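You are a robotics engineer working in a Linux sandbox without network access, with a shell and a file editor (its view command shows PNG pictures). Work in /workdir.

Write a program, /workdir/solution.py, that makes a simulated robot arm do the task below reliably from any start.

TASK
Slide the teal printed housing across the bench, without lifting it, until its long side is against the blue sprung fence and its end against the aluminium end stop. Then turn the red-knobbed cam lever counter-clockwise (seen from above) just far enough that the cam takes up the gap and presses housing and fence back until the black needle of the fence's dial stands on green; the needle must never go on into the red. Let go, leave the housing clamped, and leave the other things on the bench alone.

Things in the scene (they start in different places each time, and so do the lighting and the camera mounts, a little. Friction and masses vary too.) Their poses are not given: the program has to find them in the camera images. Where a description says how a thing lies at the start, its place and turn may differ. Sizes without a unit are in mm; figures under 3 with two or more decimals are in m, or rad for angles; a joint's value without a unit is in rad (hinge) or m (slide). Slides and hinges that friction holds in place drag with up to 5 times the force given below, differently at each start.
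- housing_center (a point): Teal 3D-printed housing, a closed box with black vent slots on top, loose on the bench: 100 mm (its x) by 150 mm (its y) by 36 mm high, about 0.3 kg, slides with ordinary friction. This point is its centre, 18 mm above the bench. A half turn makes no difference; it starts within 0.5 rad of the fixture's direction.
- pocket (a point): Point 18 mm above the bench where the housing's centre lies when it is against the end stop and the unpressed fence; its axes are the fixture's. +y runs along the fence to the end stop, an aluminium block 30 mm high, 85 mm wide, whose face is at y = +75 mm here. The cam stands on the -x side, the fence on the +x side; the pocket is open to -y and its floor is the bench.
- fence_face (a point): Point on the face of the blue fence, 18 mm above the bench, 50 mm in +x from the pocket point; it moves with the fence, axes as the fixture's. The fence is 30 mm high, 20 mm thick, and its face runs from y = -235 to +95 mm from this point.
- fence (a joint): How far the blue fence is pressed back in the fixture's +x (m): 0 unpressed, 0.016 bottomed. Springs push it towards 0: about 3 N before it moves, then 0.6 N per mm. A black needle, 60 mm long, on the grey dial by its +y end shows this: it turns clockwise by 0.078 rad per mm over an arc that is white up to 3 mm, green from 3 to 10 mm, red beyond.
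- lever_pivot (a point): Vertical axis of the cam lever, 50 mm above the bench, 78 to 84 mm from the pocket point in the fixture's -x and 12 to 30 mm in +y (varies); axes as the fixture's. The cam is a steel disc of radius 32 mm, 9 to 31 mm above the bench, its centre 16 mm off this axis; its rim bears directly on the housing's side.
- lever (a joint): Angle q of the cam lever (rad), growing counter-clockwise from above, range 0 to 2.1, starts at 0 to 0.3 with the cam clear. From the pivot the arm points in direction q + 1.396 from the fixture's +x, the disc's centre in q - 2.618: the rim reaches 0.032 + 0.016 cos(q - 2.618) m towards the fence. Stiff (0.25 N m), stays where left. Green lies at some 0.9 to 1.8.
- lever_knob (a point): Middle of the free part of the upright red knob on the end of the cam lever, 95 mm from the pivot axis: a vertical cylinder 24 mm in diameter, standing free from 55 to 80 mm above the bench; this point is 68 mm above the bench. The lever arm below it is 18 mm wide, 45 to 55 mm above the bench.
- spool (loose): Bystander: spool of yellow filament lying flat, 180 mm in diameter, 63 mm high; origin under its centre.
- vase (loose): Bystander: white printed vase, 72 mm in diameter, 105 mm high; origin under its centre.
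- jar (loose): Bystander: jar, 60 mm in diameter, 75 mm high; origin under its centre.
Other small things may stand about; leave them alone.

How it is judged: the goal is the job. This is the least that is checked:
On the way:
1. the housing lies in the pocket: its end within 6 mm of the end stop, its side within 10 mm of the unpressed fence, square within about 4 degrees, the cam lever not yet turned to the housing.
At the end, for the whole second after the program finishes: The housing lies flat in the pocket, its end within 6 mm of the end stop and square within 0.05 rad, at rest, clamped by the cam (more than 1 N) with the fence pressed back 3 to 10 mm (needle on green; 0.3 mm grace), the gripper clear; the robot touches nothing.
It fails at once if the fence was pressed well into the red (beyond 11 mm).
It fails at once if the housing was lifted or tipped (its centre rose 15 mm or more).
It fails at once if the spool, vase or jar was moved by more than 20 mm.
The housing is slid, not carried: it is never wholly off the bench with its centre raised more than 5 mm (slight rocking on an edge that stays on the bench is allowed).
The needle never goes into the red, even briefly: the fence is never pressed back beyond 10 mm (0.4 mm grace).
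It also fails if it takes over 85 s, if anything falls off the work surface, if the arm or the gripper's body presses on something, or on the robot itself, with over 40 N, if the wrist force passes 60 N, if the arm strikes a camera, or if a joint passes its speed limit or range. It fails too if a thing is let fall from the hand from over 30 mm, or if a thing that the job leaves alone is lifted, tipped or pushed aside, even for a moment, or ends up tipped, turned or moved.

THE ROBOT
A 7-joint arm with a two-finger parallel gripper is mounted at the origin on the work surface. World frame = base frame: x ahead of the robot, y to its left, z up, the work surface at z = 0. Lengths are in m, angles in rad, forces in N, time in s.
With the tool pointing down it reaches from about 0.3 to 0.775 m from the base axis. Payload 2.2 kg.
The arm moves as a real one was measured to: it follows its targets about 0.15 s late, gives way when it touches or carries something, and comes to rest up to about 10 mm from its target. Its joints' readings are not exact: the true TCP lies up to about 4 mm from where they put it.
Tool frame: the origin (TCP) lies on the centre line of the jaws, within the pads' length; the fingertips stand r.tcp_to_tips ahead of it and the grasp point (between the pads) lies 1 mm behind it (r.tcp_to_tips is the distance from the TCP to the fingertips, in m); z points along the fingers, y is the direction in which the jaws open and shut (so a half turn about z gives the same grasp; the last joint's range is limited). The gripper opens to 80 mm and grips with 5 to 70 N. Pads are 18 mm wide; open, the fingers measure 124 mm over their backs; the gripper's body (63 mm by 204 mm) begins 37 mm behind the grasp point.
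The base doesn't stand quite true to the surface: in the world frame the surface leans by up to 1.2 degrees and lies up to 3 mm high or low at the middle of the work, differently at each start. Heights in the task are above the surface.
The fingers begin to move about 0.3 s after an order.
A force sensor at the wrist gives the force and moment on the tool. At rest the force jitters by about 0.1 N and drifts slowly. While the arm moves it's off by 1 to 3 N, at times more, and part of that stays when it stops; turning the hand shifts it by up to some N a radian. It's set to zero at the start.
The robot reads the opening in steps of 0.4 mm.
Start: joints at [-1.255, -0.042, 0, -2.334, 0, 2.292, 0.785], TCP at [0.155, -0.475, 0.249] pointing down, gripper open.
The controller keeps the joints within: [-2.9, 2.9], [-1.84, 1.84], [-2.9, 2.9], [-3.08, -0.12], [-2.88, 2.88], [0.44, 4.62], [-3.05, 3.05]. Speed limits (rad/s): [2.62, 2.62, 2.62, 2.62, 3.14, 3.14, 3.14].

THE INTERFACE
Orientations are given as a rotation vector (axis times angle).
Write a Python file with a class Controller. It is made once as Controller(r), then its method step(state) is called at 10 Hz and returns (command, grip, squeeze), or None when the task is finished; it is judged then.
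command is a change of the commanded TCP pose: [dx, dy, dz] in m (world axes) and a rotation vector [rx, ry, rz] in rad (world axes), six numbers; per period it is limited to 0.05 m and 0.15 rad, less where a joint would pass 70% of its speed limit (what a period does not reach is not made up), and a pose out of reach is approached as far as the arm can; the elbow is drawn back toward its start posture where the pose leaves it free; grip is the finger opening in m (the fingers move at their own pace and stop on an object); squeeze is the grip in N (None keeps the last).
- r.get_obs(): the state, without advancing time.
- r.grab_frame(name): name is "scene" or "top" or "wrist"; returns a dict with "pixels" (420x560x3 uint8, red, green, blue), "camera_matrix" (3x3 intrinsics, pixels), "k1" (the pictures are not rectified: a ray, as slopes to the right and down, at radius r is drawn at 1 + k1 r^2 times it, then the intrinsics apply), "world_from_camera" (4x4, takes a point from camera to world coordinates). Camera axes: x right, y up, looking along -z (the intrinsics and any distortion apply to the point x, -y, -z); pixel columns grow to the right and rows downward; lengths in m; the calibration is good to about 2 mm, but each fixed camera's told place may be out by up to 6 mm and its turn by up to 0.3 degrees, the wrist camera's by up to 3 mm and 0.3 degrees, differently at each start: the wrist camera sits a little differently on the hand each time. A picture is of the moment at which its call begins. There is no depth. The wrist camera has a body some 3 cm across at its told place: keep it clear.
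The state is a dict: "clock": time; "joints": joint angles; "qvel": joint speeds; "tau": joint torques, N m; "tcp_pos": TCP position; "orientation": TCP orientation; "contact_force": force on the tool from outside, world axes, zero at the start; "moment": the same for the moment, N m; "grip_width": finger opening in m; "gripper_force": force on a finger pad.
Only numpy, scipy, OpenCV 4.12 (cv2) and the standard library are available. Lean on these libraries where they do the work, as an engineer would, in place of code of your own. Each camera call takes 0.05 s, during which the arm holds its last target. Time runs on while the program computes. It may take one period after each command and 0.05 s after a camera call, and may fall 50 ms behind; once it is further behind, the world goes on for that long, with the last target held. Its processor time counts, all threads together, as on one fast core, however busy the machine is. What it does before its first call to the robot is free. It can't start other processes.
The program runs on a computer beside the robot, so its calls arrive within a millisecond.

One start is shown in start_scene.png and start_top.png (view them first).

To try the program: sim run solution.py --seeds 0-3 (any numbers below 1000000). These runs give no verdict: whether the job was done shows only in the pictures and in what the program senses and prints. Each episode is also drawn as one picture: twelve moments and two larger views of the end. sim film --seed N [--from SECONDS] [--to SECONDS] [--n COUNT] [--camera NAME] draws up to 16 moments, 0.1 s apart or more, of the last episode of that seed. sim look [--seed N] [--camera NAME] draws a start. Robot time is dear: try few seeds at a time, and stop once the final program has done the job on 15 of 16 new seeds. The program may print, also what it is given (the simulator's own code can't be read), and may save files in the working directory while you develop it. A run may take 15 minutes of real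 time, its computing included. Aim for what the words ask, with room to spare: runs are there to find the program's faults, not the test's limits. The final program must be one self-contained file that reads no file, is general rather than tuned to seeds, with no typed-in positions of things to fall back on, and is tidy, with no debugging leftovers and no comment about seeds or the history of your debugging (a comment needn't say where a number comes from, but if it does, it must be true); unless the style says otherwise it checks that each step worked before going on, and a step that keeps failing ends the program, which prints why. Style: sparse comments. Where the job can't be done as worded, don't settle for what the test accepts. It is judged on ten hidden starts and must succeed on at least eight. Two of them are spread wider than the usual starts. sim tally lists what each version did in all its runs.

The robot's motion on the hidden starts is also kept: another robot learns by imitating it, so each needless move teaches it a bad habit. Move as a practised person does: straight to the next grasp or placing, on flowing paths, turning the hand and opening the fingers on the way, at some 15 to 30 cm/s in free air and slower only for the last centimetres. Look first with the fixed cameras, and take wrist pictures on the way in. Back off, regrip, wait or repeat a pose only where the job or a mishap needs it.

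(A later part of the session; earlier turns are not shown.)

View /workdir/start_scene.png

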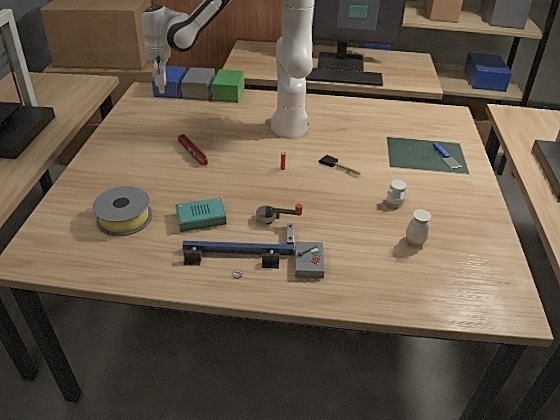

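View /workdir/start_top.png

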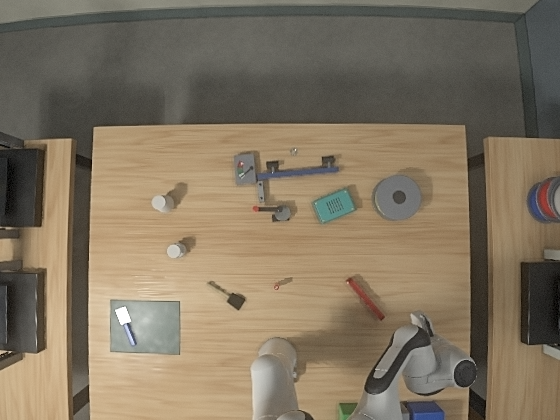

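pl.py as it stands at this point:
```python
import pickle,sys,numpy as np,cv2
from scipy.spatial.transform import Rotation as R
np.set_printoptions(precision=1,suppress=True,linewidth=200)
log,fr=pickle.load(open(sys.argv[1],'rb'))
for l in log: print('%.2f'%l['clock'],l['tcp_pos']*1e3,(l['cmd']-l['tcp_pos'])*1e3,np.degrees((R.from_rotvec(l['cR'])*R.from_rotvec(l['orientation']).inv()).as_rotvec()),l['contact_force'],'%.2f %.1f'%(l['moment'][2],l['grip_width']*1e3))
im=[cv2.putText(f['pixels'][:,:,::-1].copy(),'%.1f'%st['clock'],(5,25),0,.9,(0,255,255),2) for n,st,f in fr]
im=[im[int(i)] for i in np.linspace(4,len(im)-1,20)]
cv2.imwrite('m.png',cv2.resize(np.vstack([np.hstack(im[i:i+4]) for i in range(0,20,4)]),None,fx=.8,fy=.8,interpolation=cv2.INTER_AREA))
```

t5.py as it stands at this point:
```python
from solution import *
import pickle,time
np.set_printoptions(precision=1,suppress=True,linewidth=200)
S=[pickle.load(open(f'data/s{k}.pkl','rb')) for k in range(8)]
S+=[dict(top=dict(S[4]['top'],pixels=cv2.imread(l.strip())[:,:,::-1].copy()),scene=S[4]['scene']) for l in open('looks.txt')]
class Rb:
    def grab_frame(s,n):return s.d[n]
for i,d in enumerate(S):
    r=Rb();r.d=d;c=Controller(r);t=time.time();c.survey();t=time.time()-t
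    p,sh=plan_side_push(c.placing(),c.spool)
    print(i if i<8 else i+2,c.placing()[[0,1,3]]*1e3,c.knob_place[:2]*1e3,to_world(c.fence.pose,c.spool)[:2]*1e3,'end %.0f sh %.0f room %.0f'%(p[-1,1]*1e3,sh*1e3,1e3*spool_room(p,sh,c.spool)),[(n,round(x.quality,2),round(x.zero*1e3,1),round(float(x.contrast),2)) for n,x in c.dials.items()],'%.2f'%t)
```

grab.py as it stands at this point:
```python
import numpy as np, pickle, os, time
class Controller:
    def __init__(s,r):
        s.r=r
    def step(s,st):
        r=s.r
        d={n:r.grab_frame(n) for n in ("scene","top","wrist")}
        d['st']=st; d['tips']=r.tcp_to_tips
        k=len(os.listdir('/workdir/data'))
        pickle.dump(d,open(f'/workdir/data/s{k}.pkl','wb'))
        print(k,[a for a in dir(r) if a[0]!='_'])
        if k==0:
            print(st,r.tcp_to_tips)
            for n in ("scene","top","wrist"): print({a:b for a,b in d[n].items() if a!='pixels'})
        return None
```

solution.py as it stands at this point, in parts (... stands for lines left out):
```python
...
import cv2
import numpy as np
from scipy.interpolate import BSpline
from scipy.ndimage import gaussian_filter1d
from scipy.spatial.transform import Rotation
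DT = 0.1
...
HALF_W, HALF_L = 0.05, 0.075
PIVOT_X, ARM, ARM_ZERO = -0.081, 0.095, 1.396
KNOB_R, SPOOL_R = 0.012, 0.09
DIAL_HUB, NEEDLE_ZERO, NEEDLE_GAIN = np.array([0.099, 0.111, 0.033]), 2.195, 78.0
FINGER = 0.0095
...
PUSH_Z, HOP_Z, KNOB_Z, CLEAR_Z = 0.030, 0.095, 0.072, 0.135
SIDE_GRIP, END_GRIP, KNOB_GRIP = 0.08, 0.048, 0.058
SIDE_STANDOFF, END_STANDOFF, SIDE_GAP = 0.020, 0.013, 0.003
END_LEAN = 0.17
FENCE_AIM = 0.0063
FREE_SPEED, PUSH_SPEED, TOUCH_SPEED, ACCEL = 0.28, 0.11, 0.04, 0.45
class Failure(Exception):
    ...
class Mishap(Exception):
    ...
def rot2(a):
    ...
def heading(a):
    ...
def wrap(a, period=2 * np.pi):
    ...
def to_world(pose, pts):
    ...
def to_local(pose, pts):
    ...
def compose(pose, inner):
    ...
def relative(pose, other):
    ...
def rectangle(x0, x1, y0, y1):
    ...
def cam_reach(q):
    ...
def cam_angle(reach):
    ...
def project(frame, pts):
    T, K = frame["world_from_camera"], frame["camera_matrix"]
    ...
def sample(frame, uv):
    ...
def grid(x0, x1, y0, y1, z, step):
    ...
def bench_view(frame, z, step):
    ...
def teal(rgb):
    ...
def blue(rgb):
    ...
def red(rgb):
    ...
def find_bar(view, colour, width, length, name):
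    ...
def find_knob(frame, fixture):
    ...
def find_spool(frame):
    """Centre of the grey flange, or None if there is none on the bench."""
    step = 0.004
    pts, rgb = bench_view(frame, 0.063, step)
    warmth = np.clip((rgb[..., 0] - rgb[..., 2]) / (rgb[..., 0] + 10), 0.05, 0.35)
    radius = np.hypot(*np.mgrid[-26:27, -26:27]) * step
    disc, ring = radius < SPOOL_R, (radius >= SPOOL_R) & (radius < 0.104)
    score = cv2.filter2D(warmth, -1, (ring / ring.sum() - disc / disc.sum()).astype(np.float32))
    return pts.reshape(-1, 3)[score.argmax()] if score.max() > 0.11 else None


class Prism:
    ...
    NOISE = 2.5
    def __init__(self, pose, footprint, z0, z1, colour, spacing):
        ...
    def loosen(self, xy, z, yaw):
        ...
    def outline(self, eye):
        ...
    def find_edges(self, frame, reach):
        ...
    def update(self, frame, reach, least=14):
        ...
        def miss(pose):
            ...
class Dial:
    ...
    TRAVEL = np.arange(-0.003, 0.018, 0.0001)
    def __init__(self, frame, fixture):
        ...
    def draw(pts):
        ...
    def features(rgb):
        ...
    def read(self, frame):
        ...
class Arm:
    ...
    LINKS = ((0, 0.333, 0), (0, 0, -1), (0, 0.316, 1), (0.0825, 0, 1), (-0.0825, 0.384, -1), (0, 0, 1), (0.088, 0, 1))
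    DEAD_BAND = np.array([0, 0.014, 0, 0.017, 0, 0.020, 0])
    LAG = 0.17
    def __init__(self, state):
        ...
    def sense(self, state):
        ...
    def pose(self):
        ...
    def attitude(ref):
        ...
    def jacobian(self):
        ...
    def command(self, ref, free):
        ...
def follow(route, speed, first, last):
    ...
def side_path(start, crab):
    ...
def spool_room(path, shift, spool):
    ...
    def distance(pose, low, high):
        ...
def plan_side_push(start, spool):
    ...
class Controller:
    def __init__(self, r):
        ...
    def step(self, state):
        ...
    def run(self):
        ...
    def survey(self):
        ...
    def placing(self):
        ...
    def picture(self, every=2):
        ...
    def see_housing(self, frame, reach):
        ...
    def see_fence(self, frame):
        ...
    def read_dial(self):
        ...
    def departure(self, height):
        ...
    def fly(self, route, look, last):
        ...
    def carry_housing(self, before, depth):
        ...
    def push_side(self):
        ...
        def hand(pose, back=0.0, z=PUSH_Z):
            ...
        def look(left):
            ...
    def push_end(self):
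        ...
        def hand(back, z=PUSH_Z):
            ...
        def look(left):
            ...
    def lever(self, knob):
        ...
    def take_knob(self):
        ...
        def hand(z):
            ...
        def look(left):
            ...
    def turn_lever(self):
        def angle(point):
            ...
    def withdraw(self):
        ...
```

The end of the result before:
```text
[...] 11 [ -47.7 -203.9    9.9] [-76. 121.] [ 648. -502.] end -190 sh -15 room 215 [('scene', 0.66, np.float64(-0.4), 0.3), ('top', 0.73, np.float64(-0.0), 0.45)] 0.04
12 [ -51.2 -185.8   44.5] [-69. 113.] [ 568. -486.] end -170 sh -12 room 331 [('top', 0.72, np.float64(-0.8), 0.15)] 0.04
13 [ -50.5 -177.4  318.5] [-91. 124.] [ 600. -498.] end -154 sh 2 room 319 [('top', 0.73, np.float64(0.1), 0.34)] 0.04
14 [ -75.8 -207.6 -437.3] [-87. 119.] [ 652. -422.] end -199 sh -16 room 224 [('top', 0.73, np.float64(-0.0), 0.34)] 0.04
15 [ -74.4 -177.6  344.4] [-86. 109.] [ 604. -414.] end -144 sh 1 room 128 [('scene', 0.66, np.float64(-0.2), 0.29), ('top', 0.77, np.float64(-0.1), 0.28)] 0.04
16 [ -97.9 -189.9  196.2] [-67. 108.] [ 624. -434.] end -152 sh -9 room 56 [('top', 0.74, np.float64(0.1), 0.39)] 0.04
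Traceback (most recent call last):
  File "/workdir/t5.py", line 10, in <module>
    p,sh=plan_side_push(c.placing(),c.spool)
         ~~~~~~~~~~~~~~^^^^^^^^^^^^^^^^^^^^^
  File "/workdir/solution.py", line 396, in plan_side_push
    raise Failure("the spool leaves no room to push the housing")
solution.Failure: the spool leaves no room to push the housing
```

```bash
cd /workdir; sed -i 's/    p,sh=plan_side_push(c.placing(),c.spool)/    try:p,sh=plan_side_push(c.placing(),c.spool)\n    except Failure: print("FAIL",c.spool*1e3);p,sh=side_path(c.placing(),.6)/' t5.py; python3 t5.py | tail -20 | cut -c1-150
```

```text
17 [ -62.  -249.1  112.2] [-97. 116.] [ 588. -258.] end -205 sh -16 room -90 [('top', 0.75, np.float64(0.1), 0.33)] 0.04
18 [ -74.  -241.3  245.9] [-90. 116.] [ 628. -422.] end -212 sh -4 room 85 [('top', 0.72, np.float64(-0.1), 0.4)] 0.04
19 [ -83.6 -182.9  -59.3] [-90. 120.] [ 612. -442.] end -160 sh -16 room 244 [('top', 0.76, np.float64(-0.1), 0.3)] 0.04
20 [ -61.3 -215.6 -225.1] [-87. 106.] [ 624. -438.] end -203 sh -16 room 63 [('top', 0.79, np.float64(-0.1), 0.44)] 0.04
21 [ -49.1 -203.1  179.8] [-75. 127.] [ 644. -470.] end -185 sh -2 room 287 [('top', 0.78, np.float64(-0.1), 0.3)] 0.04
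FAIL [-100.8 -206.3   63. ]
22 [-101.5 -208.8 -448.4] [-87. 132.] [ 560. -142.] end -162 sh -16 room -90 [('top', 0.69, np.float64(0.1), 0.42)] 0.04
23 [ -60.6 -213.5 -151.3] [-91. 119.] [ 616. -438.] end -199 sh -16 room 68 [('top', 0.77, np.float64(0.1), 0.44)] 0.04
24 [ -60.4 -188.4  -81.2] [-68. 119.] [ 600. -470.] end -173 sh -16 room 264 [('top', 0.77, np.float64(-0.1), 0.39)] 0.04
25 [ -91.9 -232.4  424.9] [-82. 110.] [ 640. -414.] end -168 sh -8 room 20 [('top', 0.71, np.float64(-0.0), 0.32)] 0.04
26 [ -68.9 -237.2 -160.6] [-91. 112.] [ 592. -446.] end -221 sh -16 room 79 [('top', 0.75, np.float64(0.2), 0.4)] 0.04
27 [ -84.2 -179.  -317.3] [-85. 120.] [ 612. -482.] end -164 sh -16 room 169 [('scene', 0.62, np.float64(-1.0), 0.29), ('top', 0.78, np.float64(0.1), 
28 [ -71.2 -190.9  321.8] [-71. 112.] [ 604. -458.] end -160 sh 0 room 187 [('scene', 0.65, np.float64(-0.1), 0.3), ('top', 0.74, np.float64(-0.1), 0.
FAIL [-103.2 -230.7   63. ]
29 [-102.2 -233.2  116.1] [-92. 112.] [ 436. -178.] end -159 sh -16 room -90 [('scene', 0.6, np.float64(-1.2), 0.29), ('top', 0.8, np.float64(0.1), 0.
FAIL [ -83.  -200.9   63. ]
30 [ -79.5 -206.4  148.1] [-78. 127.] [ 496. -194.] end -147 sh -16 room -90 [('top', 0.76, np.float64(-0.4), 0.31)] 0.05
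31 [ -45.7 -227.   492. ] [-82. 103.] [ 588. -454.] end -197 sh 11 room 16 [('top', 0.74, np.float64(-0.1), 0.45)] 0.04
32 [ -56.7 -215.8   40.7] [-91. 128.] [ 644. -398.] end -198 sh -13 room 74 [('scene', 0.57, np.float64(-1.3), 0.3), ('top', 0.8, np.float64(-0.0), 0.
33 [ -93.3 -212.2 -452.1] [-96. 119.] [ 572. -450.] end -200 sh -16 room 147 [('scene', 0.66, np.float64(-0.7), 0.3), ('top', 0.77, np.float64(-0.0),
```

```bash
cd /workdir; python3 - <<'E'
s=open('solution.py').read()
s=s.replace("warmth = np.clip((rgb[..., 0] - rgb[..., 2]) / (rgb[..., 0] + 10), 0.05, 0.35)","saturation = np.clip(np.ptp(rgb, axis=-1) / (rgb.max(-1) + 10), 0.05, 0.35)").replace("cv2.filter2D(warmth,","cv2.filter2D(saturation,")
open('solution.py','w').write(s)
E
python3 t5.py | cut -c1-95 | awk '{print}' | grep -E "FAIL|^(17|22|29|30) "
cat > tail.py <<'E'


import pickle, os, traceback
Base=Controller
class Rec:
    def __init__(s,r,c): s.r=r;s.c=c
    def grab_frame(s,n):
        f=s.r.grab_frame(n);s.c.fr.append((n,s.c.arm.state['clock'],f));return f
class Controller(Base):
    def __init__(s,r):
        s.fr=[];s.log=[];s.dial=None;super().__init__(Rec(r,s))
    def read_dial(s):
        s.dial=super().read_dial();return s.dial
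    def step(s,st):
        s.dial=None
        try:o=super().step(st)
        except Exception: print(traceback.format_exc());o=None
        g=s.job.gi_yieldfrom
        s.log.append(dict(st,ph=g.__name__ if g else '-',ref=s.arm.ref.copy(),bias=s.arm.bias.copy(),H=s.housing.pose.copy(),F=s.fence.pose.copy(),fits=(s.housing.fits,s.fence.fits),dial=s.dial,cmd=o,pivot=getattr(s,'pivot',None)))
        if o is None:
            k=len(os.listdir('/workdir/data'));print('log',k)
            pickle.dump((s.log,s.fr),open(f'/workdir/data/r{k}.pkl','wb'))
        return o
E
cat > go.sh <<'E'
cat solution.py tail.py > dev.py; sim run dev.py --seeds $1
E
cat > pl.py <<'E'
import pickle,sys
from solution import *
np.set_printoptions(formatter={'float':lambda x:'%6.1f'%x},linewidth=250)
log,fr=pickle.load(open(f'data/r{sys.argv[1]}.pkl','rb'))
ev=int(sys.argv[2]) if len(sys.argv)>2 else 1
t0,t1=(float(a) for a in sys.argv[3:5]) if len(sys.argv)>3 else (0,99)
print('t phase tcp(fixture) yaw,lean | ref-tcp | housing | fits | force(fix) | grip dial')
for l in log[::ev]:
    if not t0<=l['clock']<=t1: continue
    y,p,r=Rotation.from_rotvec(l['orientation']).as_euler('ZYX');F=l['F'];k=np.array([1e3,1e3,1e3,57.3])
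    print('%5.2f %-6s'%(l['clock'],l['ph'][:6]),relative(F,np.r_[l['tcp_pos'],y])*k,'%4.1f %4.1f'%(p*57.3,wrap(r-np.pi)*57.3),(relative(F,l['ref'])-relative(F,np.r_[l['tcp_pos'],y]))[:3]*1e3,(relative(F,l['H'])*k)[[0,1,3]],'%.1f'%(l['H'][2]*1e3),l['fits'],to_local(F*[0,0,0,1],l['contact_force']),'%.0f'%(l['grip_width']*1e3),'' if l['dial'] is None else '%.1f'%(l['dial']*1e3))
w=[x for x in fr[2:] if t0<=x[1]<=t1 and x[0]=='wrist']
im=[]
for i in np.linspace(0,len(w)-1,16):
    n,t,f=w[int(i)];l=[l for l in log if l['clock']==t][0];a=f['pixels'][:,:,::-1].copy()
    for P in (Prism(l['H'],rectangle(-.05,.05,-.075,.075),0,.036,teal,.005),Prism(l['F'],rectangle(.05,.07,-.235,.095),0,.03,teal,.005)):
        for u in project(f,to_world(P.pose,P.outline(f['world_from_camera'][:3,3])[0])): cv2.circle(a,tuple(np.round(u).astype(int)),2,(0,255,255),-1)
    im.append(cv2.putText(a,'%.1f'%t,(5,25),0,.9,(0,0,255),2))
cv2.imwrite('m.png',cv2.resize(np.vstack([np.hstack(im[i:i+4]) for i in range(0,16,4)]),None,fx=.75,fy=.75,interpolation=cv2.INTER_AREA))
E
sh go.sh 0; python3 pl.py 9
```

View /workdir/m.png

```text
17 [ -62.  -249.1  112.2] [-97. 116.] [ 592. -486.] end -228 sh -9 room 31 [('top', 0.75, np.fl
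22 [-101.5 -208.8 -448.4] [-87. 132.] [ 592. -490.] end -196 sh -16 room 156 [('top', 0.69, np.
29 [-102.2 -233.2  116.1] [-92. 112.] [ 604. -442.] end -198 sh -12 room 90 [('scene', 0.6, np.
30 [ -79.5 -206.4  148.1] [-78. 127.] [ 628. -482.] end -178 sh -9 room 120 [('top', 0.76, np.f
seed 0: ran (18.8 s)
  peaks (forces smoothed over 0.04 s; joint_speed as a share of its limit): {'wrist_N': 12.91, 'joint_speed': 0.41}
  printed:
    Clamped: fence pressed back 5.7 mm.
    log 9
seed 0 drawn, picture: /workdir/pics/film_10_0.png
1 run
t phase tcp(fixture) yaw,lean | ref-tcp | housing | fits | force(fix) | grip dial
 0.00 push_s [-390.3 -666.1  248.3  -60.6]  0.1 -0.0 [   1.9    3.9   -0.9] [ -71.3 -179.9  -28.7] -0.0 (1, 1) [   0.0    0.0    0.0] 81 
 0.20 push_s [-390.3 -666.1  248.3  -60.6]  0.1 -0.0 [   5.6   11.8   -2.6] [ -71.3 -179.9  -28.7] -0.0 (1, 1) [  -0.3   -0.1   -0.1] 81 
 0.30 push_s [-390.1 -665.0  247.4  -60.6]  0.3 -0.0 [  11.0   22.5   -4.3] [ -71.3 -179.9  -28.7] -0.0 (1, 1) [  -0.8   -0.5    0.6] 81 
 0.40 push_s [-387.7 -660.1  244.6  -60.0]  0.6 -0.0 [  16.0   33.2   -5.1] [ -71.3 -179.9  -28.7] -0.0 (1, 1) [  -1.5   -0.8    0.8] 81 
 0.50 push_s [-382.0 -650.4  241.2  -59.1]  0.9 -0.1 [  19.5   43.1   -6.1] [ -71.3 -179.9  -28.7] -0.0 (1, 1) [  -0.7   -0.6    0.6] 80 
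 0.60 push_s [-373.7 -636.1  237.7  -58.0]  1.1 -0.1 [  22.4   52.4   -8.0] [ -71.3 -179.9  -28.7] -0.0 (1, 1) [  -1.5   -1.0    0.1] 80 
 0.70 push_s [-364.2 -617.8  233.8  -56.8]  1.2 -0.3 [  24.4   58.5   -9.9] [ -71.3 -179.9  -28.7] -0.0 (1, 1) [  -1.7   -0.9    0.3] 80 
 0.80 push_s [-353.6 -595.8  229.1  -55.4]  1.2 -0.5 [  25.3   60.8  -10.9] [ -71.3 -179.9  -28.7] -0.0 (1, 1) [  -1.4   -0.2   -0.7] 80 
 0.90 push_s [-342.0 -571.0  223.7  -53.8]  1.2 -0.6 [  25.3   60.3  -11.4] [ -71.3 -179.9  -28.7] -0.0 (1, 1) [  -1.1   -1.3   -0.4] 80 
 1.00 push_s [-330.6 -545.6  218.1  -52.3]  1.1 -0.7 [  25.4   59.2  -11.7] [ -71.3 -179.9  -28.7] -0.0 (1, 1) [   0.0    0.5   -1.1] 80 
 1.10 push_s [-320.0 -520.8  212.6  -50.8]  1.0 -0.7 [  26.3   58.7  -12.2] [ -71.3 -179.9  -28.7] -0.0 (1, 1) [  -0.3    0.1   -0.4] 80 
 1.20 push_s [-309.6 -496.6  207.0  -49.3]  0.8 -0.8 [  27.4   58.8  -12.9] [ -71.3 -179.9  -28.7] -0.0 (1, 1) [   0.4    1.7   -0.6] 80 
 1.30 push_s [-299.2 -472.5  201.3  -47.9]  0.6 -0.8 [  28.4   59.0  -13.5] [ -71.3 -179.9  -28.7] -0.0 (1, 1) [  -2.2   -0.7   -0.4] 80 
 1.40 push_s [-288.5 -448.5  195.6  -46.4]  0.5 -0.8 [  29.3   59.1  -14.2] [ -71.3 -179.9  -28.7] -0.0 (1, 1) [  -0.7    1.8   -1.1] 80 
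 1.50 push_s [-278.4 -424.3  190.5  -44.9]  0.3 -0.8 [  30.6   59.2  -15.8] [ -71.3 -179.9  -28.7] -0.0 (1, 1) [  -0.1    1.2   -0.0] 80 
 1.60 push_s [-270.5 -399.2  184.6  -43.4]  0.3 -0.9 [  34.1   58.2  -16.8] [ -71.3 -179.9  -28.7] -0.0 (1, 1) [  -1.0    1.4    0.9] 80 
 1.70 push_s [-262.8 -374.2  176.6  -41.9]  0.4 -1.1 [  37.8   57.3  -15.9] [ -71.3 -179.9  -28.7] -0.0 (1, 1) [  -1.0    0.3   -0.2] 80 
 1.80 push_s [-253.4 -350.2  168.4  -40.5]  0.4 -0.9 [  39.7   57.2  -15.1] [ -71.3 -179.9  -28.7] -0.0 (1, 1) [  -2.5    0.9   -0.9] 80 
 1.95 push_s [-233.5 -319.0  162.6  -38.9] -0.3 -0.1 [  31.2   49.9  -17.1] [ -71.3 -179.9  -28.7] -0.0 (1, 1) [   1.0    1.3   -0.9] 80 
 2.05 push_s [-217.6 -306.7  159.4  -38.0] -0.8  0.4 [  30.2   59.4  -24.7] [ -71.3 -179.9  -28.3] 2.5 (2, 1) [   0.3   -0.6    0.5] 80 
 2.20 push_s [-200.0 -277.6  153.9  -36.2] -1.1  0.6 [  20.6   55.6  -26.2] [ -71.3 -179.9  -28.3] 2.5 (2, 1) [  -2.0   -0.3    0.4] 80 
 2.30 push_s [-191.8 -259.9  147.9  -35.1] -1.2  0.6 [  22.9   61.3  -30.3] [ -71.3 -179.9  -28.2] 2.6 (3, 1) [  -1.5    0.3    1.2] 80 
 2.45 push_s [-179.6 -227.6  137.4  -33.3] -1.0  0.6 [  21.4   51.5  -31.6] [ -71.3 -179.9  -28.2] 2.6 (3, 1) [  -1.5    1.8   -0.8] 80 
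 2.55 push_s [-171.5 -207.2  131.0  -32.2] -1.0  0.6 [  23.3   52.7  -42.9] [ -71.3 -179.9  -28.2] 2.6 (4, 1) [  -1.8   -1.1    0.1] 80 
 2.70 push_s [-159.2 -176.2  118.6  -30.4] -0.9  0.8 [  10.8   20.3  -50.9] [ -71.3 -179.9  -28.2] 2.6 (4, 1) [  -1.4    2.1   -0.9] 80 
 2.80 push_s [-152.4 -160.0  106.8  -29.5] -0.8  0.8 [   5.7    5.1  -54.9] [ -71.3 -179.9  -28.1] 3.1 (5, 1) [   0.3    1.1   -0.3] 80 
 2.95 push_s [-148.7 -152.5   79.5  -29.0] -0.1  0.6 [   3.8   -5.3  -38.0] [ -71.3 -179.9  -28.1] 3.1 (5, 1) [  -0.7    0.8   -0.0] 80 
 3.05 push_s [-147.4 -155.5   62.4  -29.1]  0.2  0.6 [   5.6   -4.1  -28.5] [ -71.3 -179.9  -28.1] 3.1 (5, 1) [  -1.4   -1.4    0.9] 80 
 3.15 push_s [-145.3 -159.1   48.2  -29.1]  0.3  0.6 [   7.8   -2.9  -17.9] [ -71.3 -179.9  -28.1] 3.1 (5, 1) [  -1.0   -0.3   -1.0] 80 
 3.25 push_s [-142.4 -161.4   37.4  -29.1]  0.3  0.6 [   6.8   -1.6   -7.4] [ -71.3 -179.9  -28.1] 3.1 (5, 1) [  -1.2   -0.8   -0.1] 80 
 3.35 push_s [-138.3 -162.5   30.5  -29.2]  0.3  0.5 [   9.2   -4.3   -0.5] [ -71.3 -179.9  -28.1] 3.1 (5, 1) [  -1.1   -1.3   -0.0] 80 
 3.45 push_s [-135.3 -163.4   27.0  -29.2]  0.2  0.2 [  11.9   -7.3    3.0] [ -71.4 -180.2  -28.0] 3.2 (6, 1) [  -1.4   -0.2   -0.0] 80 
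 3.60 push_s [-131.0 -165.9   26.1  -29.1] -0.2  0.1 [  13.4   -8.2    3.9] [ -71.0 -180.5  -28.0] 3.2 (6, 1) [  -1.8   -0.0   -0.9] 80 
 3.70 push_s [-128.0 -168.8   26.6  -27.8] -0.3 -0.1 [  16.3   -8.6    3.4] [ -70.6 -181.0  -27.3] 3.3 (7, 1) [  -2.0   -0.3   -0.2] 80 
 3.85 push_s [-122.2 -173.7   27.2  -24.9] -0.3 -0.5 [  16.5   -6.6    2.8] [ -64.2 -182.9  -24.3] 3.3 (7, 1) [  -1.4   -0.5   -0.3] 80 
 3.95 push_s [-117.9 -175.9   27.5  -22.7] -0.3 -0.7 [  18.5   -7.1    2.5] [ -59.8 -183.2  -22.2] 3.3 (8, 1) [  -2.5    0.2   -1.1] 80 
 4.10 push_s [-109.6 -180.0   28.2  -19.1] -0.3 -0.9 [  18.4   -5.8    1.8] [ -51.1 -183.6  -18.6] 3.3 (8, 1) [  -1.7   -1.0   -0.5] 80 
 4.20 push_s [-104.7 -182.7   28.2  -16.8] -0.3 -0.9 [  19.9   -5.1    1.8] [ -46.2 -184.3  -16.5] 3.3 (9, 1) [  -1.8   -1.1    0.2] 80 
 4.35 push_s [ -94.7 -187.5   28.7  -13.2] -0.4 -1.0 [  17.3   -2.1    1.3] [ -36.7 -185.4  -13.0] 3.3 (9, 1) [  -1.8   -1.5   -1.2] 80 
 4.45 push_s [ -89.0 -189.9   28.7  -11.0] -0.4 -1.1 [  17.7   -1.0    1.3] [ -30.7 -185.6  -10.7] 3.3 (10, 1) [  -2.3   -0.1   -1.2] 80 
 4.60 push_s [ -79.7 -192.7   28.8   -7.4] -0.4 -1.2 [  13.1    1.1    1.2] [ -22.5 -184.9   -7.4] 3.3 (10, 1) [  -2.1   -0.6    0.2] 80 
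 4.70 push_s [ -74.7 -193.7   28.9   -5.4] -0.3 -1.2 [  11.5    1.7    1.1] [ -17.0 -183.9   -5.1] 3.3 (11, 1) [  -2.8   -2.1   -0.2] 80 
 4.85 push_s [ -67.5 -194.5   28.9   -2.6] -0.2 -1.1 [   6.9    2.2    1.1] [ -11.1 -182.1   -2.7] 3.3 (11, 1) [  -2.6   -2.1    0.4] 80 
 4.95 push_s [ -64.4 -194.7   29.0   -1.3] -0.1 -1.0 [   4.9    2.2    1.0] [  -7.6 -180.9   -1.1] 3.3 (12, 1) [  -2.6   -1.2    0.2] 80 
 5.10 push_s [ -60.5 -194.5   29.2    0.1] -0.0 -0.7 [   1.0    2.0    0.8] [  -7.6 -180.9   -1.1] 3.3 (12, 1) [  -3.4   -1.7   -0.0] 80 
 5.20 push_e [ -59.2 -194.3   29.2    0.7]  0.0 -0.5 [  -4.7    1.9    1.6] [  -2.9 -178.6    0.9] 3.3 (12, 1) [  -3.0   -2.2    0.2] 80 
 5.30 push_e [ -58.7 -194.2   29.2    0.9]  0.1 -0.2 [ -11.9    1.7    7.3] [  -2.9 -178.6    0.9] 3.3 (12, 1) [  -2.8   -1.7    0.3] 80 
 5.40 push_e [ -58.8 -193.3   29.2    0.9]  0.1  0.1 [ -15.7    0.8   20.1] [  -2.9 -178.6    0.9] 3.3 (12, 1) [  -2.5   -1.2   -0.6] 80 
 5.50 push_e [ -60.8 -191.0   30.1    1.0]  0.3  0.4 [ -14.5   -1.7   37.0] [  -2.9 -178.6    0.9] 3.3 (12, 1) [  -2.3   -1.7   -0.9] 80 
 5.60 push_e [ -64.6 -189.8   36.0    0.9]  0.2  0.7 [  -6.8   -7.4   44.7] [  -2.9 -178.6    0.9] 3.3 (12, 1) [  -2.6   -1.1   -1.0] 80 
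 5.70 push_e [ -67.2 -190.4   49.7    1.0] -0.0  0.6 [   1.6  -13.5   38.0] [  -2.9 -178.6    0.9] 3.3 (12, 1) [  -3.3   -1.4   -0.5] 80 
 5.80 push_e [ -63.1 -193.3   71.2    3.2] -0.5  0.2 [   3.7  -17.8   19.7] [  -1.9 -178.4    1.1] 3.7 (13, 1) [  -1.1   -1.1    0.7] 80 
 5.95 push_e [ -55.2 -202.6   99.9    9.7] -0.6 -0.7 [   2.5  -15.6   -6.7] [  -1.9 -178.4    1.1] 3.7 (13, 1) [   0.2   -1.5    3.6] 80 
 6.05 push_e [ -56.4 -208.3  102.3   14.9]  0.6 -0.6 [  10.0  -17.2   -7.6] [  -2.2 -178.8    0.9] 3.4 (14, 1) [  -2.2   -1.6    1.1] 78 
 6.20 push_e [ -56.0 -216.0   96.9   23.9]  2.1  0.2 [  15.7  -16.9   -2.0] [  -2.2 -178.8    0.9] 3.4 (14, 1) [  -2.9   -2.6    0.5] 64 
 6.30 push_e [ -51.9 -220.2   94.7   30.0]  2.7  0.6 [  17.9  -20.0   -0.0] [  -1.7 -179.3    1.0] 3.5 (15, 1) [  -3.7   -3.9    0.0] 54 
 6.45 push_e [ -43.4 -228.6   94.6   39.7]  3.5  0.7 [  16.0  -19.1   -0.6] [  -1.7 -179.3    1.0] 3.5 (15, 1) [  -2.3   -2.5   -0.2] 48 
 6.55 push_e [ -38.6 -231.5   94.3   46.0]  4.1  0.7 [  17.7  -21.0   -2.0] [  -1.1 -177.1    1.0] 3.6 (16, 2) [  -3.7   -4.6   -0.3] 48 
 6.70 push_e [ -30.5 -240.3   93.8   55.9]  5.0  0.5 [  16.4  -19.7   -4.4] [  -1.1 -177.1    1.0] 3.6 (16, 2) [  -0.1   -3.4    1.4] 48 
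 6.80 push_e [ -26.3 -245.4   92.7   62.1]  5.5  0.5 [  17.9  -21.6   -8.6] [  -1.1 -177.3    1.0] 3.5 (17, 3) [  -2.4   -4.1    0.0] 48 
 6.95 push_e [ -18.6 -254.3   89.7   72.0]  6.4  0.5 [  15.6  -18.6  -15.0] [  -1.1 -177.3    1.0] 3.5 (17, 3) [  -2.1   -4.0    0.9] 48 
 7.05 push_e [ -14.1 -259.8   87.7   78.0]  7.1  0.6 [  12.1  -14.9  -27.5] [  -1.0 -177.3    1.0] 3.4 (18, 4) [  -1.5   -4.8    1.4] 48 
 7.20 push_e [  -4.8 -267.9   80.5   86.2]  7.9  0.3 [   3.4   -6.2  -33.1] [  -1.0 -177.3    1.0] 3.4 (18, 4) [  -1.5   -4.7    1.1] 48 
 7.30 push_e [  -2.3 -270.8   70.6   89.2]  8.0  0.2 [   0.9   -1.8  -32.5] [  -1.0 -177.3    1.0] 3.4 (18, 4) [  -1.1   -4.3    0.7] 48 
 7.40 push_e [  -1.8 -272.2   56.5   90.7]  7.9  0.2 [   0.3    2.5  -24.6] [  -1.0 -177.3    1.0] 3.4 (18, 4) [  -1.6   -4.1    1.8] 48 
 7.50 push_e [  -1.6 -271.5   42.2   91.3]  7.9  0.2 [   0.1    5.7  -12.2] [  -1.0 -177.3    1.0] 3.4 (18, 4) [  -1.6   -4.6    0.1] 48 
 7.60 push_e [  -0.7 -268.9   31.8   91.8]  8.1  0.2 [  -0.7   11.5   -1.8] [  -1.0 -177.3    1.0] 3.4 (18, 4) [  -1.3   -4.3   -1.1] 48 
 7.70 push_e [  -0.4 -265.4   26.8   92.3]  8.5  0.2 [  -1.4   19.0    3.0] [  -1.0 -177.6    0.7] 3.6 (19, 5) [  -1.1   -4.3   -0.7] 48 
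 7.85 push_e [   0.6 -258.7   26.1   92.7]  9.3  0.1 [  -1.7   23.2    3.8] [  -0.8 -174.1    0.9] 3.6 (19, 5) [  -0.7   -5.6    1.7] 48 
 7.95 push_e [   0.7 -254.3   25.9   92.7]  9.8  0.1 [  -0.9   29.7    4.0] [  -2.8 -170.8    2.2] 3.6 (20, 6) [  -3.1   -7.7    4.7] 48 
 8.10 push_e [   0.7 -242.5   25.7   92.7] 10.2  0.2 [  -0.2   28.9    4.2] [  -2.7 -159.0    2.1] 3.6 (20, 6) [  -2.6   -6.6    4.6] 48 
 8.20 push_e [   0.7 -233.6   25.6   92.5] 10.3  0.3 [   0.3   30.8    4.2] [  -2.9 -149.9    2.1] 3.9 (21, 7) [  -3.8   -6.9    3.3] 48 
 8.35 push_e [   0.5 -216.9   26.0   92.2] 10.2  0.3 [   0.7   25.2    3.9] [  -2.5 -133.2    1.8] 3.9 (21, 7) [  -2.2   -6.4    1.7] 48 
 8.45 push_e [   0.4 -207.3   25.9   92.0] 10.2  0.3 [   0.8   26.5    3.8] [  -2.3 -123.5    1.7] 4.2 (22, 8) [  -2.1   -5.7    0.3] 48 
 8.60 push_e [   0.4 -192.7   26.8   91.6] 10.1  0.2 [   0.7   22.9    3.1] [  -1.8 -108.9    1.3] 4.2 (22, 8) [  -0.8   -5.1   -0.5] 48 
 8.70 push_e [   0.5 -184.9   27.1   91.4] 10.1  0.2 [   0.6   26.1    2.6] [  -1.6 -101.3    1.2] 4.5 (23, 9) [  -0.9   -6.3    0.1] 48 
 8.85 push_e [   0.3 -171.2   28.3   91.1] 10.0  0.2 [   0.7   23.4    1.5] [  -1.3  -87.7    0.9] 4.5 (23, 9) [  -1.9   -4.5   -1.0] 48 
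 8.95 push_e [   0.1 -163.1   28.8   90.9] 10.0  0.1 [   0.9   26.3    0.9] [  -1.3  -79.9    0.7] 4.8 (24, 10) [  -2.4   -6.5   -0.7] 48 
 9.10 push_e [  -0.5 -149.1   30.2   90.7] 10.0  0.1 [   1.4   23.3   -0.4] [  -1.6  -65.9    0.5] 4.8 (24, 10) [  -1.7   -5.0   -0.0] 48 
 9.20 push_e [  -0.7 -141.1   30.7   90.6] 10.0  0.1 [   1.7   26.0   -0.9] [  -1.7  -58.2    0.4] 5.0 (25, 11) [  -0.8   -6.2   -0.6] 48 
 9.35 push_e [  -0.9 -127.1   31.0   90.5]  9.9  0.1 [   1.9   20.4   -1.1] [  -1.7  -44.3    0.3] 5.0 (25, 11) [  -0.7   -4.7   -0.1] 48 
 9.45 push_e [  -0.7 -119.4   30.8   90.4]  9.9  0.1 [   1.7   19.2   -1.1] [  -1.4  -36.6    0.2] 5.3 (26, 12) [  -1.1   -5.2    0.7] 48 
 9.60 push_e [  -0.4 -107.8   30.9   90.3]  9.9  0.1 [   1.3   12.6   -1.0] [  -0.9  -25.0    0.1] 5.3 (26, 12) [  -0.1   -5.1    1.8] 48 
 9.70 push_e [   0.1 -102.9   30.8   90.2] 10.0  0.0 [   0.8   11.7   -1.0] [  -0.4  -20.1    0.0] 5.5 (27, 13) [  -1.1   -5.2    0.6] 48 
 9.85 push_e [   0.4  -96.8   30.8   90.2] 10.0  0.1 [   0.4    8.7   -0.9] [   0.0  -14.0   -0.0] 5.5 (27, 13) [  -1.6   -5.4    1.7] 48 
 9.95 push_e [   0.5  -94.1   30.6   90.1] 10.0  0.1 [   0.4    8.6   -0.8] [  -0.2  -11.3    0.1] 5.6 (28, 14) [  -2.1   -5.6    1.2] 48 
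10.10 push_e [   0.5  -90.0   30.6   90.1] 10.0  0.2 [   0.4    7.0   -0.7] [  -0.1   -7.2    0.1] 5.6 (28, 14) [  -1.6   -5.7    1.5] 48 
10.20 push_e [   0.5  -88.2   30.6   90.1] 10.0  0.2 [   0.5    7.6   -0.7] [  -0.2   -5.3    0.1] 5.7 (29, 15) [  -2.3   -5.8    1.5] 48 
10.35 push_e [   0.5  -85.5   30.6   90.0] 10.0  0.2 [   0.4    7.4   -0.7] [  -0.1   -2.6    0.1] 5.7 (29, 15) [  -2.0   -6.5    1.5] 48 
10.45 push_e [   0.5  -83.8   30.5   90.0]  9.9  0.1 [   0.4    8.2   -0.6] [  -0.1   -0.9    0.1] 5.8 (30, 16) [  -2.5   -5.9    1.7] 48 
10.60 push_e [   0.5  -83.0   30.6   90.0] 10.1  0.2 [   0.4   10.0   -0.6] [  -0.1   -0.1    0.1] 5.8 (30, 16) [  -2.3   -8.2    2.7] 48 
10.70 push_e [   0.5  -82.9   30.5   90.0] 10.2  0.2 [   0.4    0.0   -0.7] [  -0.2   -0.1    0.1] 5.9 (31, 17) [  -2.3   -9.8    2.6] 48 
10.85 take_k [   0.5  -82.9   30.6   89.9] 10.4  0.2 [   0.4   -4.3    0.4] [  -0.2   -0.1    0.1] 5.9 (31, 17) [  -3.4  -10.2    2.1] 48 
10.95 take_k [   0.6  -83.6   30.6   89.7] 10.4  0.2 [   0.3   -9.3    7.2] [  -0.2   -0.1    0.1] 5.9 (31, 17) [  -1.9   -5.4    0.8] 48 
11.05 take_k [   1.3  -84.1   30.8   89.3] 10.1  0.1 [  -0.3  -12.6   19.9] [  -0.2   -0.1    0.1] 5.9 (31, 17) [  -0.6   -3.7    0.2] 48 
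11.15 take_k [   2.8  -86.7   32.7   88.9] 10.1 -0.0 [  -1.8  -11.9   35.8] [  -0.1   -0.4    0.1] 6.0 (32, 18) [  -2.2   -4.0   -1.0] 48 
11.30 take_k [   7.1  -93.1   44.0   88.5] 10.1 -0.7 [  -6.5   -5.0   46.9] [  -0.1   -0.4    0.1] 6.0 (32, 18) [  -1.2   -5.7    0.5] 48 
11.40 take_k [   8.0  -95.0   56.0   88.5] 10.1 -0.8 [ -12.0    9.9   57.4] [  -0.1   -0.2    0.2] 5.9 (33, 19) [  -1.0   -5.2   -1.4] 48 
11.55 take_k [   8.8  -95.9   85.0   88.4] 10.1 -0.9 [ -21.0   33.6   41.9] [  -0.1   -0.2    0.2] 5.9 (33, 19) [  -0.9   -5.2    0.6] 48 
11.65 take_k [   6.4  -91.0  103.7   88.4]  9.7 -0.8 [ -27.5   53.8   30.6] [  -0.2    0.2    0.2] 5.8 (34, 20) [   0.2   -6.5    2.0] 48 
11.80 take_k [  -5.3  -62.8  126.7   89.5]  8.4 -0.4 [ -25.2   51.4   11.5] [  -0.2    0.2    0.2] 5.8 (34, 20) [  -1.7   -4.2    2.3] 50 
11.90 take_k [ -15.0  -40.7  133.5   90.1]  7.6 -0.1 [ -24.9   57.1    6.6] [  -0.1    2.1    0.2] 5.8 (35, 21) [  -0.1   -5.7    0.8] 57 
12.05 take_k [ -29.6   -7.1  136.7   90.4]  6.3  0.1 [ -19.8   49.7    3.3] [  -0.1    2.1    0.2] 5.8 (35, 21) [  -1.8   -3.0   -1.1] 58 
12.15 take_k [ -36.5   10.9  138.1   90.4]  5.6  0.1 [ -22.3   57.5   -1.3] [  -0.1    2.1    0.2] 5.8 (35, 21) [   0.6   -5.3   -0.3] 58 
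12.30 take_k [ -48.8   43.7  140.9   90.5]  4.2  0.1 [ -19.1   49.6  -12.2] [  -0.1    2.1    0.2] 5.8 (35, 21) [  -1.9   -3.2    0.5] 58 
12.40 take_k [ -58.3   61.3  138.7   90.5]  3.5  0.3 [ -15.6   48.5  -21.4] [  -0.1    2.1    0.2] 5.8 (35, 21) [  -2.7   -4.6   -0.4] 58 
12.55 take_k [ -71.5   91.9  128.7   90.5]  2.0  0.1 [  -5.7   24.7  -24.4] [  -0.1    2.1    0.2] 5.8 (35, 21) [  -2.6   -1.9    1.0] 58 
12.65 take_k [ -75.9  105.3  121.2   90.3]  1.3 -0.2 [  -3.1   15.9  -27.3] [  -0.1    2.1    0.2] 5.8 (35, 21) [  -1.1   -3.2    1.5] 58 
12.80 take_k [ -82.2  114.9  101.8   90.1]  0.9  0.2 [   2.9    8.2  -15.6] [  -0.1    2.1    0.2] 5.8 (35, 21) [  -2.7   -3.6   -0.6] 58 
12.90 take_k [ -81.9  117.6   91.5   89.9]  0.5  0.1 [   2.3    6.4  -11.6] [  -0.1    2.1    0.2] 5.8 (35, 21) [  -1.8   -4.3   -1.3] 58 
13.00 take_k [ -78.4  121.1   87.0   89.6] -0.0 -0.3 [  -1.3    3.2  -11.8] [  -0.1    2.1    0.2] 5.8 (35, 21) [  -0.7   -5.1   -0.2] 58 
13.10 take_k [ -75.7  124.2   84.8   89.4] -0.4 -0.5 [  -4.0    0.2  -13.2] [  -0.1    2.1    0.2] 5.8 (35, 21) [  -0.8   -3.5   -0.2] 58 
13.20 take_k [ -75.0  126.0   81.6   89.3] -0.6 -0.5 [  -4.6   -1.7  -10.0] [  -0.1    2.1    0.2] 5.8 (35, 21) [  -1.2   -4.1    0.7] 58 
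13.30 take_k [ -75.6  126.9   77.6   89.2] -0.7 -0.4 [  -4.1   -2.5   -6.0] [  -0.1    2.1    0.2] 5.8 (35, 21) [  -0.5   -4.3   -0.8] 58 
13.40 take_k [ -76.2  127.0   74.5   89.1] -0.6 -0.2 [  -3.5   -2.6   -3.0] [  -0.1    2.1    0.2] 5.8 (35, 21) [  -1.1   -4.2   -0.4] 52 
13.50 take_k [ -76.4  126.8   73.6   89.1] -0.6 -0.2 [  -3.2   -2.4   -2.0] [  -0.1    2.1    0.2] 5.8 (35, 21) [  -1.3   -4.2   -0.2] 42 
13.60 take_k [ -76.4  126.7   73.5   89.1] -0.5 -0.2 [  -3.3   -2.3   -1.9] [  -0.1    2.1    0.2] 5.8 (35, 21) [  -1.4   -4.3   -0.0] 33 
13.70 turn_l [ -78.5  127.5   72.6   89.1] -0.5 -0.0 [  -3.5   -3.2   -1.1] [  -0.1    2.1    0.2] 5.8 (35, 21) [  -6.2  -10.6   10.6] 23 
13.80 turn_l [ -78.5  127.5   72.7   89.1] -0.4 -0.1 [  -8.3   -3.3   -1.1] [  -0.1    2.1    0.2] 5.8 (35, 21) [  -7.5   -8.4    8.0] 23 
13.90 turn_l [ -78.7  127.5   72.7   89.1] -0.4 -0.1 [ -15.2   -4.0   -1.2] [  -0.1    2.1    0.2] 5.8 (35, 21) [  -0.3   -5.9    3.0] 23 
14.00 turn_l [ -78.9  127.4   72.7   90.0] -0.4 -0.1 [ -24.3   -5.7   -1.1] [  -0.1    2.1    0.2] 5.8 (35, 21) [   4.1   -3.6    1.7] 23 
14.10 turn_l [ -81.4  127.3   72.6   92.0] -0.4 -0.1 [ -30.9   -8.3   -1.0] [  -0.1    2.1    0.2] 5.8 (35, 21) [   3.7   -3.8    4.2] 23 
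14.20 turn_l [ -88.2  127.0   72.5   96.0] -0.4 -0.1 [ -32.9  -11.5   -0.9] [  -0.1    2.1    0.2] 5.8 (35, 21) [   5.0   -4.6    3.1] 23 
14.30 turn_l [ -97.0  125.8   72.4  101.3] -0.2 -0.2 [ -32.5  -14.8   -0.9] [  -0.1    2.1    0.2] 5.8 (35, 21) [   6.0   -4.5    3.6] 23 -0.1
14.45 turn_l [-109.9  122.4   72.4  109.1]  0.2 -0.3 [ -27.5  -16.6   -0.8] [  -0.1    2.1    0.2] 5.8 (35, 21) [   7.1   -3.8    1.3] 23 
14.55 turn_l [-116.8  119.8   72.2  113.8]  0.2 -0.3 [ -27.1  -19.2   -0.7] [  -0.1    2.1    0.2] 5.8 (35, 21) [   6.9   -4.0    4.3] 23 -0.1
14.70 turn_l [-128.1  114.0   72.1  121.2]  0.1 -0.4 [ -20.3  -17.7   -0.6] [  -0.1    2.1    0.2] 5.8 (35, 21) [   7.4   -2.8    2.6] 23 -0.1
14.85 turn_l [-136.5  108.5   72.0  127.2]  0.1 -0.4 [ -16.1  -16.7   -0.4] [  -0.1    2.1    0.2] 5.8 (35, 21) [   6.6   -2.8    2.9] 23 -0.1
15.00 turn_l [-142.6  103.5   71.9  132.1]  0.1 -0.5 [ -13.6  -16.0   -0.3] [  -0.1    2.1    0.2] 5.8 (35, 21) [   7.6   -3.0    3.9] 23 0.5
15.15 turn_l [-147.7   98.6   71.8  136.4]  0.1 -0.5 [ -11.0  -14.7   -0.2] [  -0.1    2.1    0.2] 5.8 (35, 21) [   7.0   -1.5    4.5] 23 1.5
15.30 turn_l [-152.1   93.8   71.7  140.3]  0.1 -0.6 [  -8.3  -12.4   -0.1] [  -0.1    2.1    0.2] 5.8 (35, 21) [   8.3   -1.7    4.4] 23 2.9
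15.45 turn_l [-155.5   89.7   71.6  143.4]  0.2 -0.6 [  -6.3  -10.4   -0.0] [  -0.1    2.1    0.2] 5.8 (35, 21) [   9.8   -0.4    5.4] 23 3.4
15.60 turn_l [-157.8   86.5   71.5  145.7]  0.2 -0.7 [  -4.7   -8.4    0.1] [  -0.1    2.1    0.2] 5.8 (35, 21) [  10.7   -1.2    5.4] 23 4.7
15.75 turn_l [-159.6   83.8   71.5  147.6]  0.3 -0.7 [  -3.4   -6.6    0.1] [  -0.1    2.1    0.2] 5.8 (35, 21) [  11.2   -0.2    5.0] 23 5.1
15.90 turn_l [-160.8   82.0   71.4  148.9]  0.3 -0.7 [  -2.7   -5.6    0.1] [  -0.1    2.1    0.2] 5.8 (35, 21) [  10.8    0.4    5.2] 23 5.2
16.05 turn_l [-161.6   80.7   71.4  149.8]  0.3 -0.6 [  -2.4   -5.1    0.2] [  -0.1    2.1    0.2] 5.8 (35, 21) [  10.6    0.3    5.5] 23 5.3
16.20 withdr [-162.3   79.5   71.4  150.5]  0.3 -0.5 [   0.0    0.0    0.0] [  -0.1    2.1    0.2] 5.8 (35, 21) [  10.6    0.7    5.4] 23 5.7
16.35 withdr [-162.8   78.5   71.4  151.3]  0.3 -0.5 [   0.5    1.0   -0.1] [  -0.1    2.1    0.2] 5.8 (35, 21) [   9.3    0.9    4.6] 23 
16.45 withdr [-162.4   78.7   71.8  151.4]  0.3 -0.4 [   0.1    0.9   -0.4] [  -0.1    2.1    0.2] 5.8 (35, 21) [   4.2   -0.4   -2.6] 23 
16.55 withdr [-162.4   78.7   71.8  151.4]  0.1 -0.0 [   0.1    0.8   -0.4] [  -0.1    2.1    0.2] 5.8 (35, 21) [   1.8   -2.1   -0.5] 23 
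16.65 withdr [-163.2   77.4   71.6  151.9] -0.1  0.6 [   1.0    2.1   -0.2] [  -0.1    2.1    0.2] 5.8 (35, 21) [   1.0   -4.3    0.2] 30 
16.75 withdr [-163.4   76.1   71.4  152.2] -0.2  0.9 [   1.1    3.4    4.4] [  -0.1    2.1    0.2] 5.8 (35, 21) [   0.9   -4.0    0.1] 39 
16.85 withdr [-162.9   76.0   71.6  152.2] -0.2  1.0 [   0.7    3.5   13.3] [  -0.1    2.1    0.2] 5.8 (35, 21) [   1.3   -4.1    0.1] 49 
16.95 withdr [-162.7   76.5   72.1  152.0] -0.3  1.0 [   0.4    3.0   26.3] [  -0.1    2.1    0.2] 5.8 (35, 21) [   1.5   -4.5   -0.4] 57 
17.05 withdr [-162.9   77.0   75.0  151.9] -0.5  1.2 [   0.7    2.5   36.9] [  -0.1    2.1    0.2] 5.8 (35, 21) [   1.8   -4.7   -0.5] 58 
17.15 withdr [-163.0   77.4   83.7  151.8] -0.5  1.4 [   0.7    2.1   38.2] [  -0.1    2.1    0.2] 5.8 (35, 21) [   0.6   -3.5    0.0] 58 
17.25 withdr [-162.2   77.9   98.4  151.6] -0.4  1.4 [  -0.0    1.6   30.9] [  -0.1    2.1    0.2] 5.8 (35, 21) [   1.0   -4.5    0.5] 58 
17.35 withdr [-161.7   78.3  114.1  151.5] -0.3  1.3 [  -0.6    1.2   20.8] [  -0.1    2.1    0.2] 5.8 (35, 21) [   1.3   -4.4   -0.3] 58 
17.45 -      [-162.1   78.4  126.1  151.4] -0.2  1.3 [  -0.2    1.1    8.9] [  -0.1    2.1    0.2] 5.8 (35, 21) [   1.0   -4.2    0.1] 58 5.7
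```

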